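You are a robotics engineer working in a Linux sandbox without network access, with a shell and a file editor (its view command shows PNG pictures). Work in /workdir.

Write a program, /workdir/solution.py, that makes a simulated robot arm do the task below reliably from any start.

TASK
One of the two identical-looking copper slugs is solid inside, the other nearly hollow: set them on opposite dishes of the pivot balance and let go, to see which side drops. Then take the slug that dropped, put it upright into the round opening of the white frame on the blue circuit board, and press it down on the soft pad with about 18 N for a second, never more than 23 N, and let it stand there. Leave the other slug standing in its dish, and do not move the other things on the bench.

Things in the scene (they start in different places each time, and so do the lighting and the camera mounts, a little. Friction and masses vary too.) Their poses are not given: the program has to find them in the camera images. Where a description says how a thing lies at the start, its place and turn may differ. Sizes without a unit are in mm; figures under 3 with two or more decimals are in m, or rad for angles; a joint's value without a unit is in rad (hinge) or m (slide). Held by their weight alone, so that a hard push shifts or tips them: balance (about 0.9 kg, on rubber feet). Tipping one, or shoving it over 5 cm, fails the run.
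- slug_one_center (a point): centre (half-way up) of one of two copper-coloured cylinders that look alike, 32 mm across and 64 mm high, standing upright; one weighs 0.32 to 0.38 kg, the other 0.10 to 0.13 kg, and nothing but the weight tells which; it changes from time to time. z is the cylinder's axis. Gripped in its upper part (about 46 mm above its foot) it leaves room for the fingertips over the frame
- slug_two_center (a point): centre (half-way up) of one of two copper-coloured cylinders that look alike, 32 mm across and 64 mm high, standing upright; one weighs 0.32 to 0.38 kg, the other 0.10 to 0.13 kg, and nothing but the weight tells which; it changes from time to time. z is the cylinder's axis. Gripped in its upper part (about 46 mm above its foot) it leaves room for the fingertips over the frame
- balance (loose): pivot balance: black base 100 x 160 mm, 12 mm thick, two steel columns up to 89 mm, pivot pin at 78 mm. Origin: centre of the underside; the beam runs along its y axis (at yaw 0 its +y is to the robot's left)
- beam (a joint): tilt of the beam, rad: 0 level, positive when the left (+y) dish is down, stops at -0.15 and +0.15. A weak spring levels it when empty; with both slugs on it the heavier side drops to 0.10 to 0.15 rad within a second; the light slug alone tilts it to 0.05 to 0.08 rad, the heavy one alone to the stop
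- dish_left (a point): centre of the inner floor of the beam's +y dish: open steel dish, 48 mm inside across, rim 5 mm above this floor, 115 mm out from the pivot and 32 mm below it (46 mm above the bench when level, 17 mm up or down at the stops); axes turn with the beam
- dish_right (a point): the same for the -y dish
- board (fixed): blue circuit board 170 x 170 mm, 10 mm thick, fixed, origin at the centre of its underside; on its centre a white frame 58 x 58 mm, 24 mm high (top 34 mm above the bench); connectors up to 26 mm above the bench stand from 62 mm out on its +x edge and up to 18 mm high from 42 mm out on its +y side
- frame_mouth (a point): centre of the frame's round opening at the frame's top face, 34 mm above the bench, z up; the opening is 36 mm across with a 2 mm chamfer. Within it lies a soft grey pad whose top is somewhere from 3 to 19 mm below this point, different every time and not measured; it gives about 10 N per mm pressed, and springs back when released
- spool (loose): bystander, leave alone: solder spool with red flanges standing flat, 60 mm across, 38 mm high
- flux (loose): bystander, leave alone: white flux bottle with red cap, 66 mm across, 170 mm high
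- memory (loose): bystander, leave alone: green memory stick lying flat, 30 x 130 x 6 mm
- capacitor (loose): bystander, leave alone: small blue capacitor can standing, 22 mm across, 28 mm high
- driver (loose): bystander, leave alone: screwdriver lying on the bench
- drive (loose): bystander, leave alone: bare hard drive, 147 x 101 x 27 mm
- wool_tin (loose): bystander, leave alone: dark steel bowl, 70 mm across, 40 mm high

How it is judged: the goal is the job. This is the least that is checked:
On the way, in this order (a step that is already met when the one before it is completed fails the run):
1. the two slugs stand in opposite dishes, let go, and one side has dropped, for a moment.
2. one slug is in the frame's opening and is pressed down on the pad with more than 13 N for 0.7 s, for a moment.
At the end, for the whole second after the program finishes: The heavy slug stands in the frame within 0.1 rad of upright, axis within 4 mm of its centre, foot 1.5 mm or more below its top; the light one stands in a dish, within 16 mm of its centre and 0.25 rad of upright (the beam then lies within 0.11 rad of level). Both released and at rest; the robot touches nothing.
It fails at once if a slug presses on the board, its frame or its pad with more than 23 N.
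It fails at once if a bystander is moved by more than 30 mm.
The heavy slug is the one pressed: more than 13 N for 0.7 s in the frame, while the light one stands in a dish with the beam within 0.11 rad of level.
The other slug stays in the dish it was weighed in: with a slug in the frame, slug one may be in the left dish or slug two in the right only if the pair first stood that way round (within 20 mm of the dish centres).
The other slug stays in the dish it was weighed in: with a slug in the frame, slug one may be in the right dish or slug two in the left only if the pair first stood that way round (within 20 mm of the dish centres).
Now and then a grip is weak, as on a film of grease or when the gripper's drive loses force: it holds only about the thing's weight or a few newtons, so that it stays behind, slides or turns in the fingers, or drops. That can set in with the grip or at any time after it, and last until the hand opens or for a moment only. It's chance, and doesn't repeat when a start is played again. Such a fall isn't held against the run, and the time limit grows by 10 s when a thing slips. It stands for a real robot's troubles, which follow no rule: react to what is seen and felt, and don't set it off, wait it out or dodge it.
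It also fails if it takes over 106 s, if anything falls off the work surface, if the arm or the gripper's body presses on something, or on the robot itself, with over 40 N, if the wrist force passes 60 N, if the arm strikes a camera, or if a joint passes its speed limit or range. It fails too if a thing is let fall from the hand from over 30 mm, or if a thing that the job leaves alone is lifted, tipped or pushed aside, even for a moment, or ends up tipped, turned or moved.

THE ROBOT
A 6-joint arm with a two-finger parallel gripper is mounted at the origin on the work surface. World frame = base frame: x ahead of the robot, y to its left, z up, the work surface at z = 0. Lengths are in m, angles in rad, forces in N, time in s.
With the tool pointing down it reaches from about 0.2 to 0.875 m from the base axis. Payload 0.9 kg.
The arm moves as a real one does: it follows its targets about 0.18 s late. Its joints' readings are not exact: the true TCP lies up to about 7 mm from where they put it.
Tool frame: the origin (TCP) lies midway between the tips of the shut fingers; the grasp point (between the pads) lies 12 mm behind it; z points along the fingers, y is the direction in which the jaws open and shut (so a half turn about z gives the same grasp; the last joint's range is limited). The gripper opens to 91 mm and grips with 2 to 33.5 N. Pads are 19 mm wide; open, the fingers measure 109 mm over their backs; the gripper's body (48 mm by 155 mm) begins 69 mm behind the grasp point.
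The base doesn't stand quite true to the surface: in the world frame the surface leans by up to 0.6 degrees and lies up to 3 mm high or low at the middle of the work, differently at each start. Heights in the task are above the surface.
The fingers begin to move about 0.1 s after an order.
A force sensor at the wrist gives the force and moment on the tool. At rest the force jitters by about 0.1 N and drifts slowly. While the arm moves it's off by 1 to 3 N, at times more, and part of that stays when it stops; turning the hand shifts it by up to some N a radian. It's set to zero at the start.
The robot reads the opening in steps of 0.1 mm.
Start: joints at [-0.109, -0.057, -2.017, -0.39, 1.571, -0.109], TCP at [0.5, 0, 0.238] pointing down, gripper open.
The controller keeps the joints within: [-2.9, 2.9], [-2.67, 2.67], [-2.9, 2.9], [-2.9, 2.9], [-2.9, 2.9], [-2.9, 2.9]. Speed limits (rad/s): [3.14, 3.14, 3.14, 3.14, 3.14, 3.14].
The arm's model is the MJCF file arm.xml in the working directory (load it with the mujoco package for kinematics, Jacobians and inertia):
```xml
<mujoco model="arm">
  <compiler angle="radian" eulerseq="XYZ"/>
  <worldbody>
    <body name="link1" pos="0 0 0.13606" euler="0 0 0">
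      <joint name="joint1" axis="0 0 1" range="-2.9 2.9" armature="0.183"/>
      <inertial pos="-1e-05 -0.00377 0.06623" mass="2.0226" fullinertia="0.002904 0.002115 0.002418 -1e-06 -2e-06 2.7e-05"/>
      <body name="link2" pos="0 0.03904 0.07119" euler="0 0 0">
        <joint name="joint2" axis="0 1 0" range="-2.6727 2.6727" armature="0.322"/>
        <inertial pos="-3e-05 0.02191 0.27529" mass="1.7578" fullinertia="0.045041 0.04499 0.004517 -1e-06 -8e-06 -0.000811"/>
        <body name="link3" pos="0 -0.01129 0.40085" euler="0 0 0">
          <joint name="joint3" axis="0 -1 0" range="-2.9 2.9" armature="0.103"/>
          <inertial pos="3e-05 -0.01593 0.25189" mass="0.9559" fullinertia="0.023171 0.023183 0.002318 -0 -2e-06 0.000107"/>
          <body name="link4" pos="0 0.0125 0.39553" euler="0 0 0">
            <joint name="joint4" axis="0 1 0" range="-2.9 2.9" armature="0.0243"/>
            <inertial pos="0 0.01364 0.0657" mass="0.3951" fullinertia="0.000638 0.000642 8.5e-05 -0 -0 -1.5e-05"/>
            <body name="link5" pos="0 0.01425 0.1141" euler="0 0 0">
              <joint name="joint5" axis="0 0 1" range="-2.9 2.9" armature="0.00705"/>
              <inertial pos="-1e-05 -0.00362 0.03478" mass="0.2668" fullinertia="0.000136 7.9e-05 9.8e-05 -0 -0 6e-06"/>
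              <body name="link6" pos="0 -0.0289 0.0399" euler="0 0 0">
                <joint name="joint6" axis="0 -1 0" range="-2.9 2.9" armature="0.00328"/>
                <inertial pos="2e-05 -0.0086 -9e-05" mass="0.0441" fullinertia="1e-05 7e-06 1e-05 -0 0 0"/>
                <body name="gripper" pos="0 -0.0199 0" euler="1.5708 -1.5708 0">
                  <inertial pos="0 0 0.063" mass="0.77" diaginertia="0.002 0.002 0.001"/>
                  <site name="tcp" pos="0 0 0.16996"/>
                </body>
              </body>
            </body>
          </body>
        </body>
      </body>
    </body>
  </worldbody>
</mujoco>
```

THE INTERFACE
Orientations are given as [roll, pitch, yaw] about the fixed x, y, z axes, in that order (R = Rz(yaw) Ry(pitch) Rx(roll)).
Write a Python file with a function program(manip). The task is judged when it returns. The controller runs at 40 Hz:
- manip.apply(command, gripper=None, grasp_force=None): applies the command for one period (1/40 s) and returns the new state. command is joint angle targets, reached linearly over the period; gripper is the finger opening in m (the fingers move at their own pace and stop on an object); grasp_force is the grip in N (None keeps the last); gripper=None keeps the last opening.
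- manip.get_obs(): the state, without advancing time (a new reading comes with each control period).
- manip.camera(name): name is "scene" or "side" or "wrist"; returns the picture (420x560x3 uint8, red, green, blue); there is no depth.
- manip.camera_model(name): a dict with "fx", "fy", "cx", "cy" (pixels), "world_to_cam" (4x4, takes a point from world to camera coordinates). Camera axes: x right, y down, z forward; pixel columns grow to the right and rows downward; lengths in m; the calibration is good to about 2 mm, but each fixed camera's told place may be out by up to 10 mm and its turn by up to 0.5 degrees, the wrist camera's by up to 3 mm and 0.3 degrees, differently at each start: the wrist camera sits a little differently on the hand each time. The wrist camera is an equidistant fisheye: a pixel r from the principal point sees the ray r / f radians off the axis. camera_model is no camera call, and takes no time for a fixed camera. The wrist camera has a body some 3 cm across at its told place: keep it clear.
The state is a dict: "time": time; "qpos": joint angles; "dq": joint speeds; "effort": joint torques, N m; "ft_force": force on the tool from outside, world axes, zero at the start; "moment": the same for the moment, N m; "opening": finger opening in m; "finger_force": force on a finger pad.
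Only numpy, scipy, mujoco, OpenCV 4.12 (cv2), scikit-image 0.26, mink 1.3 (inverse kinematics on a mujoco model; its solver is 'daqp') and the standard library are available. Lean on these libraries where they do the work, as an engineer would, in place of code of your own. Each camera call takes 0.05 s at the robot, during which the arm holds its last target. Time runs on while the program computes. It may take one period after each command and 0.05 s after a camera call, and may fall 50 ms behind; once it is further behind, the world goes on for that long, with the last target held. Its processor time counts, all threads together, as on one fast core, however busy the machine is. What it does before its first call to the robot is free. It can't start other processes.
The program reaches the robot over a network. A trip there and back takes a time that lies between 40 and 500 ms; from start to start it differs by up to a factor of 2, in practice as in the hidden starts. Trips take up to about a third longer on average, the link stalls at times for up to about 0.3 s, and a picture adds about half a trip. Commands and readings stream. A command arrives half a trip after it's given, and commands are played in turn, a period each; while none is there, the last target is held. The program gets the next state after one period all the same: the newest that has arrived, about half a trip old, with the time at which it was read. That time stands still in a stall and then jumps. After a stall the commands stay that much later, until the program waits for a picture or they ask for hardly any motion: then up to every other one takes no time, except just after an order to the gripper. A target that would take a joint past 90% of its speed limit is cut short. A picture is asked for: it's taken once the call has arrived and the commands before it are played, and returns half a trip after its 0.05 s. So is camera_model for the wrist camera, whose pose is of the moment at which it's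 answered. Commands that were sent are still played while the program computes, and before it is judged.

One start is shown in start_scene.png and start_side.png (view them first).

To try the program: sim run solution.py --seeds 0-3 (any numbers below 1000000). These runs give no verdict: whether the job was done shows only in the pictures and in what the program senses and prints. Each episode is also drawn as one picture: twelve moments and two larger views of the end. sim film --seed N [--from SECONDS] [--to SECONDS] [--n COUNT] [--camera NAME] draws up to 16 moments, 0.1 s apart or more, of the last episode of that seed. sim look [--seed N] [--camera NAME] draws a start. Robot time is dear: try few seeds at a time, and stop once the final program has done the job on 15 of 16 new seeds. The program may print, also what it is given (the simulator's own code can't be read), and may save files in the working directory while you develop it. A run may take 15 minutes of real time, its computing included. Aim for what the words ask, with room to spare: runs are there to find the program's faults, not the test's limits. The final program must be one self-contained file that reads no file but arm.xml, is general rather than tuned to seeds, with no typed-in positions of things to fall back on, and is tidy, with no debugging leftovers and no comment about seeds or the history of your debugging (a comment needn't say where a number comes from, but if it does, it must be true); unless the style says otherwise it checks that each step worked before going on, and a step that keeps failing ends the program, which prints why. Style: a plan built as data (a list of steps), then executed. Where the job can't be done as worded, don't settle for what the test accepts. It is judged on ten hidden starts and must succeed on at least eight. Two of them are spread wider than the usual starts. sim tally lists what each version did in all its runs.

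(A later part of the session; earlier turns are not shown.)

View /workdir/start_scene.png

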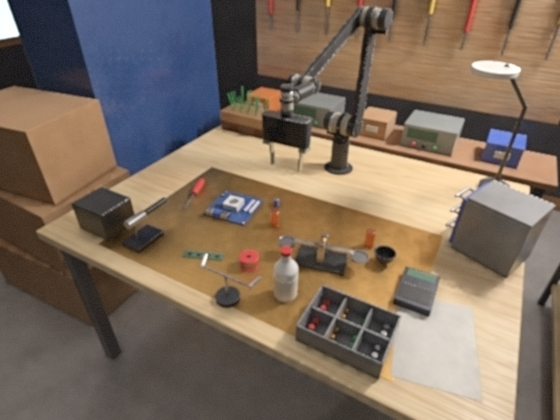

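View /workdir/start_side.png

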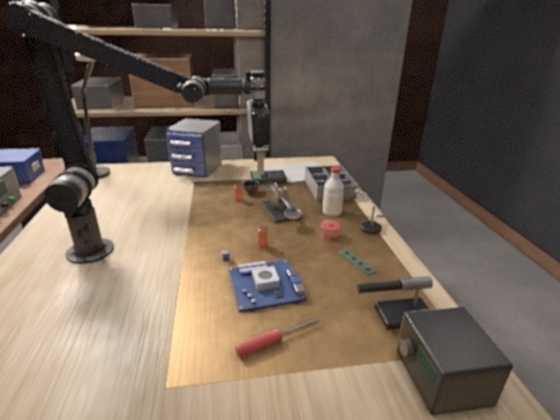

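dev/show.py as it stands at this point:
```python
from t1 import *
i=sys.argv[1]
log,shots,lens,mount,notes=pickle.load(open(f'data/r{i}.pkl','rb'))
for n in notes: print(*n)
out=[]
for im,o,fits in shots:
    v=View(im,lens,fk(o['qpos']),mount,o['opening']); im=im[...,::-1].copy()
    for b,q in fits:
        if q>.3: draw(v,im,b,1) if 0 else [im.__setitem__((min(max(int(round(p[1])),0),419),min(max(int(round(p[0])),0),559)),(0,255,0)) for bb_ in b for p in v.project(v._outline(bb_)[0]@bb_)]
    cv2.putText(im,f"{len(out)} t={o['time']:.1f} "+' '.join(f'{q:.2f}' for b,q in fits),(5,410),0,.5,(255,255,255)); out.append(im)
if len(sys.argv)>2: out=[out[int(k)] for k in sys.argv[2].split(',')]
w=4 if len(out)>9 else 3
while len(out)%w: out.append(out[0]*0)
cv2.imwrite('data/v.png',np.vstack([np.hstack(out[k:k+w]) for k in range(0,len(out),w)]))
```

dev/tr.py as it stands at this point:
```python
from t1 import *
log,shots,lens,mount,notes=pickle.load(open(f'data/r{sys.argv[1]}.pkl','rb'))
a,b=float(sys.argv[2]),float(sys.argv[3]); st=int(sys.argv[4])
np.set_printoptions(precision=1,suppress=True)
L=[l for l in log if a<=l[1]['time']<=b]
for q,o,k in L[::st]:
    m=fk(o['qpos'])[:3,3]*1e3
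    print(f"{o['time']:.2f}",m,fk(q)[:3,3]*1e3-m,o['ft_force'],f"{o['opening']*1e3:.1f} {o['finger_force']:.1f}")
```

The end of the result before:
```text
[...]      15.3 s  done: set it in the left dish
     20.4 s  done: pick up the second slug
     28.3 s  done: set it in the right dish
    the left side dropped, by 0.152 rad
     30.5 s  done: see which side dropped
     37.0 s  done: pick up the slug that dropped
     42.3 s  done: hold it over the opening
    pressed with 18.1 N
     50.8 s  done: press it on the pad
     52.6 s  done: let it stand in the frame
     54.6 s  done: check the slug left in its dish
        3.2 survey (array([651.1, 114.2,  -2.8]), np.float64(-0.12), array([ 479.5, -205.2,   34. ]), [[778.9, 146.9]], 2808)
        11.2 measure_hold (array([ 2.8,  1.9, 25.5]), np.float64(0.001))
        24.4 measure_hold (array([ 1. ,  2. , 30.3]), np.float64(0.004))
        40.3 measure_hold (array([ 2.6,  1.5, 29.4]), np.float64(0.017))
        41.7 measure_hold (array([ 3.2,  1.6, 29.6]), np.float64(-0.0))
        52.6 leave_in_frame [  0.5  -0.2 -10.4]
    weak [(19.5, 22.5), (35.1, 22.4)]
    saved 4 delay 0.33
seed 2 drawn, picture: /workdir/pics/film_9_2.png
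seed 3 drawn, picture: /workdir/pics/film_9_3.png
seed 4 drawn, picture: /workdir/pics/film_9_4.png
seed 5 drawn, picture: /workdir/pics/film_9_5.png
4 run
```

```bash
cd /workdir; python dev/show.py 3 8,9,10 | grep -v hold | tail -12; cp data/v.png data/v1.png;  python dev/show.py 1 8,9,10 | tail -14; python -c "
import cv2,numpy as np
cv2.imwrite('data/v.png',np.vstack([cv2.imread('data/v1.png'),cv2.imread('data/v.png')]))"; python dev/tr.py 2 45 53 10; python dev/tr.py 3 52 59 12;  python dev/tr.py 4 19 20 2
```

View /workdir/data/v.png

```text
28.8 see_in_dish (-1, array([-0. , -0.7, -1.6]))
31.0 read_balance (array([596.3, 166.2,  -4. ]), np.float64(0.138))
31.0 see_in_dish (1, array([-0.4,  1.1,  0.1]))
31.0 see_in_dish (-1, array([-0.5, -0.3, -0.7]))
33.2 read_balance (array([597.5, 170.4,  -4.7]), np.float64(0.131))
35.3 see_on_bench (array([621.6, 279.8,  13.5]), np.False_)
37.9 read_balance (array([597.3, 170. ,  -4.5]), np.float64(0.13))
37.9 see_in_dish (1, array([-1.3,  0.9, -3.4]))
47.7 align [ 593.4 -157.6   29. ]
60.3 leave_in_frame [  0.6  -0.2 -18. ]
62.4 read_balance (array([596.4, 166.5,  -4. ]), np.float64(-0.07))
62.4 see_in_dish (-1, array([ 0.2, -0.4, -0.3]))
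25.4 measure_hold (array([ 2.2,  1.3, 27.8]), np.float64(-0.012))
25.4 read_balance (array([596.4, 229.8,  -2.3]), np.float64(0.133))
29.4 read_balance (array([596.7, 229.6,  -2.9]), np.float64(0.152))
29.4 see_in_dish (-1, array([ 0.9,  0. , -1.6]))
31.6 read_balance (array([597.1, 229.2,  -3.3]), np.float64(0.152))
31.6 see_in_dish (1, array([-0.3,  1.6, -0.9]))
31.6 see_in_dish (-1, array([ 1.1,  0.9, -0.8]))
33.8 read_balance (array([596.5, 229.6,  -4.2]), np.float64(0.155))
36.1 see_on_bench (array([623.9, 344.1,  14.4]), np.False_)
38.6 read_balance (array([596.2, 229.9,  -4. ]), np.float64(0.154))
40.8 see_on_bench (array([623.9, 344.2,  13.6]), np.False_)
43.3 read_balance (array([596.2, 230.2,  -3.8]), np.float64(0.154))
45.5 see_on_bench (array([623.8, 344.1,  12. ]), np.False_)
47.9 read_balance (array([596.1, 229.8,  -3.6]), np.float64(0.152))
45.01 [ 424.8 -228.6   53.8] [-0.   0.  -1.3] [ 0.2 -0.8 -3.7] 32.1 30.0
45.26 [ 424.8 -228.6   52.8] [ 0.   0.  -1.3] [ 0.5 -0.9 -3.9] 32.1 30.0
45.51 [ 424.8 -228.6   51.9] [-0.   0.  -1.3] [ 0.3 -0.5 -3.8] 32.1 30.0
45.76 [ 424.8 -228.6   50.9] [-0.   0.  -1.3] [ 0.4 -0.7 -3.9] 32.1 30.0
45.99 [ 424.8 -228.6   50. ] [ 0.   0.  -1.3] [ 0.4 -0.8 -3.9] 32.1 30.0
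46.26 [ 424.8 -228.6   49. ] [ 0.   0.  -1.3] [ 0.3 -0.9 -3.8] 32.1 30.0
46.51 [ 424.8 -228.6   48. ] [ 0.   0.  -1.3] [ 0.5 -1.  -3.9] 32.1 30.0
46.76 [ 424.8 -228.6   47.1] [-0.   0.  -1.3] [ 0.6 -0.9 -3.6] 32.1 30.0
47.00 [ 424.8 -228.6   46.2] [ 0.   0.  -1.3] [ 0.6 -0.8 -3.7] 32.1 30.0
47.26 [ 424.8 -228.6   45.2] [ 0.   0.  -1.3] [ 0.7 -1.  -3.7] 32.1 30.0
47.51 [ 424.8 -228.6   44.3] [ 0.   0.  -1.3] [ 0.5 -0.9 -3.8] 32.1 30.0
47.76 [ 424.8 -228.6   43.4] [-0.   0.  -1.3] [ 0.6 -1.1 -3.7] 32.1 30.0
48.01 [ 425.1 -228.8   42.9] [-0.3  0.2 -1.3] [-0.3 -0.2 -1.4] 32.1 30.0
48.26 [ 425.3 -228.9   42.5] [-1.2  0.9 -1.9] [-0.6  0.1  1. ] 32.1 30.0
48.51 [ 425.4 -229.    42.1] [-2.   1.4 -2.5] [-0.3 -0.1  3.5] 32.1 30.0
48.76 [ 425.3 -228.9   41.9] [-2.5  1.8 -3.1] [ 0.2 -0.4  5.9] 32.1 30.0
49.01 [ 425.3 -229.    41.7] [-3.1  2.3 -3.8] [ 0.4 -0.6  7.2] 32.1 30.0
49.26 [ 425.3 -229.    41.6] [-3.8  2.7 -4.5] [ 0.6 -0.8  8.3] 32.1 30.0
49.50 [ 425.4 -229.    41.4] [-4.4  3.1 -5.1] [ 0.7 -0.9  9.6] 32.1 30.0
49.76 [ 425.4 -229.    41.3] [-4.9  3.5 -5.7] [ 0.9 -1.1 10.7] 32.1 30.0
50.00 [ 425.4 -229.    41.2] [-5.4  3.8 -6.2] [ 0.9 -1.  11.4] 32.1 30.0
50.24 [ 425.4 -229.    41.1] [-5.7  4.  -6.5] [ 0.7 -1.1 12.4] 32.1 30.0
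50.50 [ 425.4 -229.    41. ] [-5.9  4.2 -6.7] [ 0.8 -1.1 13. ] 32.1 30.0
50.76 [ 425.5 -229.    41. ] [-6.   4.3 -6.8] [ 0.8 -1.2 13.3] 32.1 30.0
51.01 [ 425.5 -229.    40.9] [-6.1  4.3 -6.9] [ 0.9 -1.2 13.7] 32.1 30.0
51.26 [ 425.5 -229.    40.9] [-6.2  4.4 -6.9] [ 0.9 -1.2 13.8] 32.1 30.0
51.51 [ 425.5 -229.    40.9] [-1.7  1.2 -2. ] [ 0.9 -1.1 13.8] 32.1 30.0
51.76 [ 425.6 -229.1   41. ] [-0.1  0.1 -0.1] [-0.1 -0.6 12.7] 32.1 30.0
52.00 [ 425.9 -229.3   41.3] [-0.4  0.3  1.6] [-2.   0.8  9.6] 32.1 30.0
52.26 [ 425.5 -229.1   42. ] [-0.   0.   0.9] [ 0.2 -0.5  4. ] 32.1 30.0
52.49 [ 425.3 -228.9   42.3] [ 0.2 -0.1  0.6] [ 1.  -1.2  2.5] 32.1 30.0
52.76 [ 424.3 -229.2   41.9] [1.2 0.1 1. ] [ 0.5 -0.9 -0.3] 52.8 0.0
52.00 [ 591.7 -155.9   49.2] [ 0.   0.  -1.3] [-0.3 -0.3 -3.4] 32.1 30.0
52.31 [ 591.7 -155.9   48. ] [ 0.   0.  -1.2] [-0.1 -0.4 -3.5] 32.1 30.0
52.60 [ 591.7 -155.9   46.9] [ 0.   0.  -1.3] [-0.3 -0.4 -3.4] 32.1 30.0
52.91 [ 591.7 -155.9   45.7] [-0.   0.  -1.3] [-0.2 -0.7 -3.5] 32.1 30.0
53.20 [ 591.7 -155.9   44.6] [ 0.   0.  -1.3] [-0.4 -0.7 -3.6] 32.1 30.0
53.50 [ 591.7 -155.9   43.4] [ 0.   0.  -1.3] [-0.3 -0.5 -4. ] 32.1 30.0
53.81 [ 591.7 -155.9   42.2] [ 0.   0.  -1.2] [-0.2 -0.3 -3.6] 32.1 30.0
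54.11 [ 591.7 -155.9   41. ] [-0.   0.  -1.3] [-0.5 -0.6 -3.3] 32.1 30.0
54.41 [ 592.2 -156.    40.6] [-0.6  0.2 -1.5] [-1.8 -0.4 -0.2] 32.1 30.0
54.71 [ 592.3 -156.1   40.3] [-2.   0.6 -2.8] [-2.9  0.   2.7] 32.1 30.0
55.00 [ 592.2 -156.1   39.9] [-3.3  0.9 -4.1] [-2.5 -0.2  6.1] 32.1 30.0
55.31 [ 592.2 -156.1   39.8] [-4.5  1.2 -5.4] [-2.1 -0.3  7.8] 32.1 30.0
55.61 [ 592.2 -156.    39.6] [-5.6  1.5 -6.7] [-1.6 -0.5  9.3] 32.1 30.0
55.91 [ 592.1 -156.    39.4] [-6.5  1.9 -7.9] [-1.2 -0.6 11. ] 32.1 30.0
56.20 [ 592.1 -156.    39.3] [-7.1  2.1 -8.6] [-1.  -0.6 12.3] 32.1 30.0
56.50 [ 592.1 -156.    39.1] [-7.6  2.2 -9. ] [-1.5 -0.4 13.1] 32.1 30.0
56.81 [ 592.1 -156.    39.1] [-8.   2.3 -9.4] [-1.6 -0.3 13.9] 32.1 30.0
57.11 [ 592.1 -156.    39. ] [-8.2  2.3 -9.6] [-1.2 -0.4 14.2] 32.1 30.0
57.41 [ 592.1 -156.    39. ] [-8.3  2.3 -9.7] [-1.1 -0.5 14.4] 32.1 30.0
57.71 [ 592.1 -156.    39. ] [-0.1  0.  -0.2] [-1.1 -0.5 14.4] 32.1 30.0
58.00 [ 592.4 -156.1   39.5] [-0.3  0.1  1.5] [-4.9  0.5 10.2] 32.1 30.0
58.31 [ 592.3 -156.1   40. ] [-0.2  0.   1. ] [-3.  -0.   5.3] 32.1 30.0
58.60 [ 592.1 -156.    40.2] [ 0.  -0.   0.8] [-0.8 -0.7  3.5] 32.1 30.0
58.91 [ 591.7 -155.4   39.9] [ 0.4 -0.6  1.3] [-0.4 -0.5  0.2] 56.5 0.0
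19.02 [489.9  88.6  22.1] [-0.1 -0.1 -0.3] [ 4.7 -2.4  0.2] 58.0 0.0
19.07 [489.9  88.6  22. ] [-0.1 -0.1 -0.3] [ 4.6 -2.4  0.2] 58.0 0.0
19.12 [489.9  88.6  22. ] [-0.1 -0.1 -0.2] [ 4.7 -2.5  0.1] 58.0 0.0
19.17 [489.9  88.6  21.9] [-0.1 -0.1 -0.2] [ 4.6 -2.5  0.2] 56.2 0.0
19.22 [489.8  88.6  21.9] [-0.1 -0.  -0.1] [ 4.7 -2.4  0.2] 51.0 0.0
19.27 [489.8  88.6  21.9] [-0.1 -0.  -0.1] [ 4.5 -2.4  0.3] 43.0 0.0
19.32 [489.8  88.6  21.9] [-0.1 -0.  -0.1] [ 4.6 -2.4  0.2] 37.0 0.0
19.38 [489.9  88.5  21.9] [-0.1  0.  -0.1] [ 4.9 -2.2 -0.1] 32.1 30.0
19.43 [489.9  88.6  21.9] [-0.1  0.  -0.1] [ 5.  -2.3  0.3] 32.1 30.0
19.48 [489.9  88.6  21.9] [-0.1  0.  -0.1] [ 5.1 -2.4  0.4] 32.1 30.0
19.52 [489.9  88.6  21.9] [-0.1  0.  -0.1] [ 5.  -2.4  0.3] 32.1 30.0
19.57 [489.9  88.6  21.9] [-0.1 -0.   0.6] [ 5.  -2.3  0.1] 31.0 8.8
19.61 [489.9  88.6  21.9] [-0.1 -0.   2.9] [ 5.  -2.3  0.2] 30.7 4.9
19.68 [489.9  88.6  21.9] [-0.1 -0.   7.1] [ 5.  -2.2  0.4] 30.7 4.4
19.72 [489.9  88.6  21.9] [-0.1 -0.  13.4] [ 5.  -2.2  0.4] 30.7 4.4
19.77 [489.9  88.6  21.9] [-0.1 -0.  21.3] [ 4.9 -2.2  0.4] 30.7 4.4
19.81 [489.8  88.6  21.9] [-0.1 -0.  30.2] [ 5.5 -2.1  0.7] 30.7 4.4
19.88 [489.1  88.5  22.2] [ 0.7  0.  39.2] [ 4.9 -2.2 -1. ] 30.9 4.4
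19.93 [488.6  88.5  24.1] [ 1.2  0.1 46.3] [ 5.3 -2.6 -0.9] 30.9 4.4
19.97 [487.8  88.5  26.7] [ 1.9  0.1 51.6] [ 5.  -2.4 -2.2] 30.6 30.0
```

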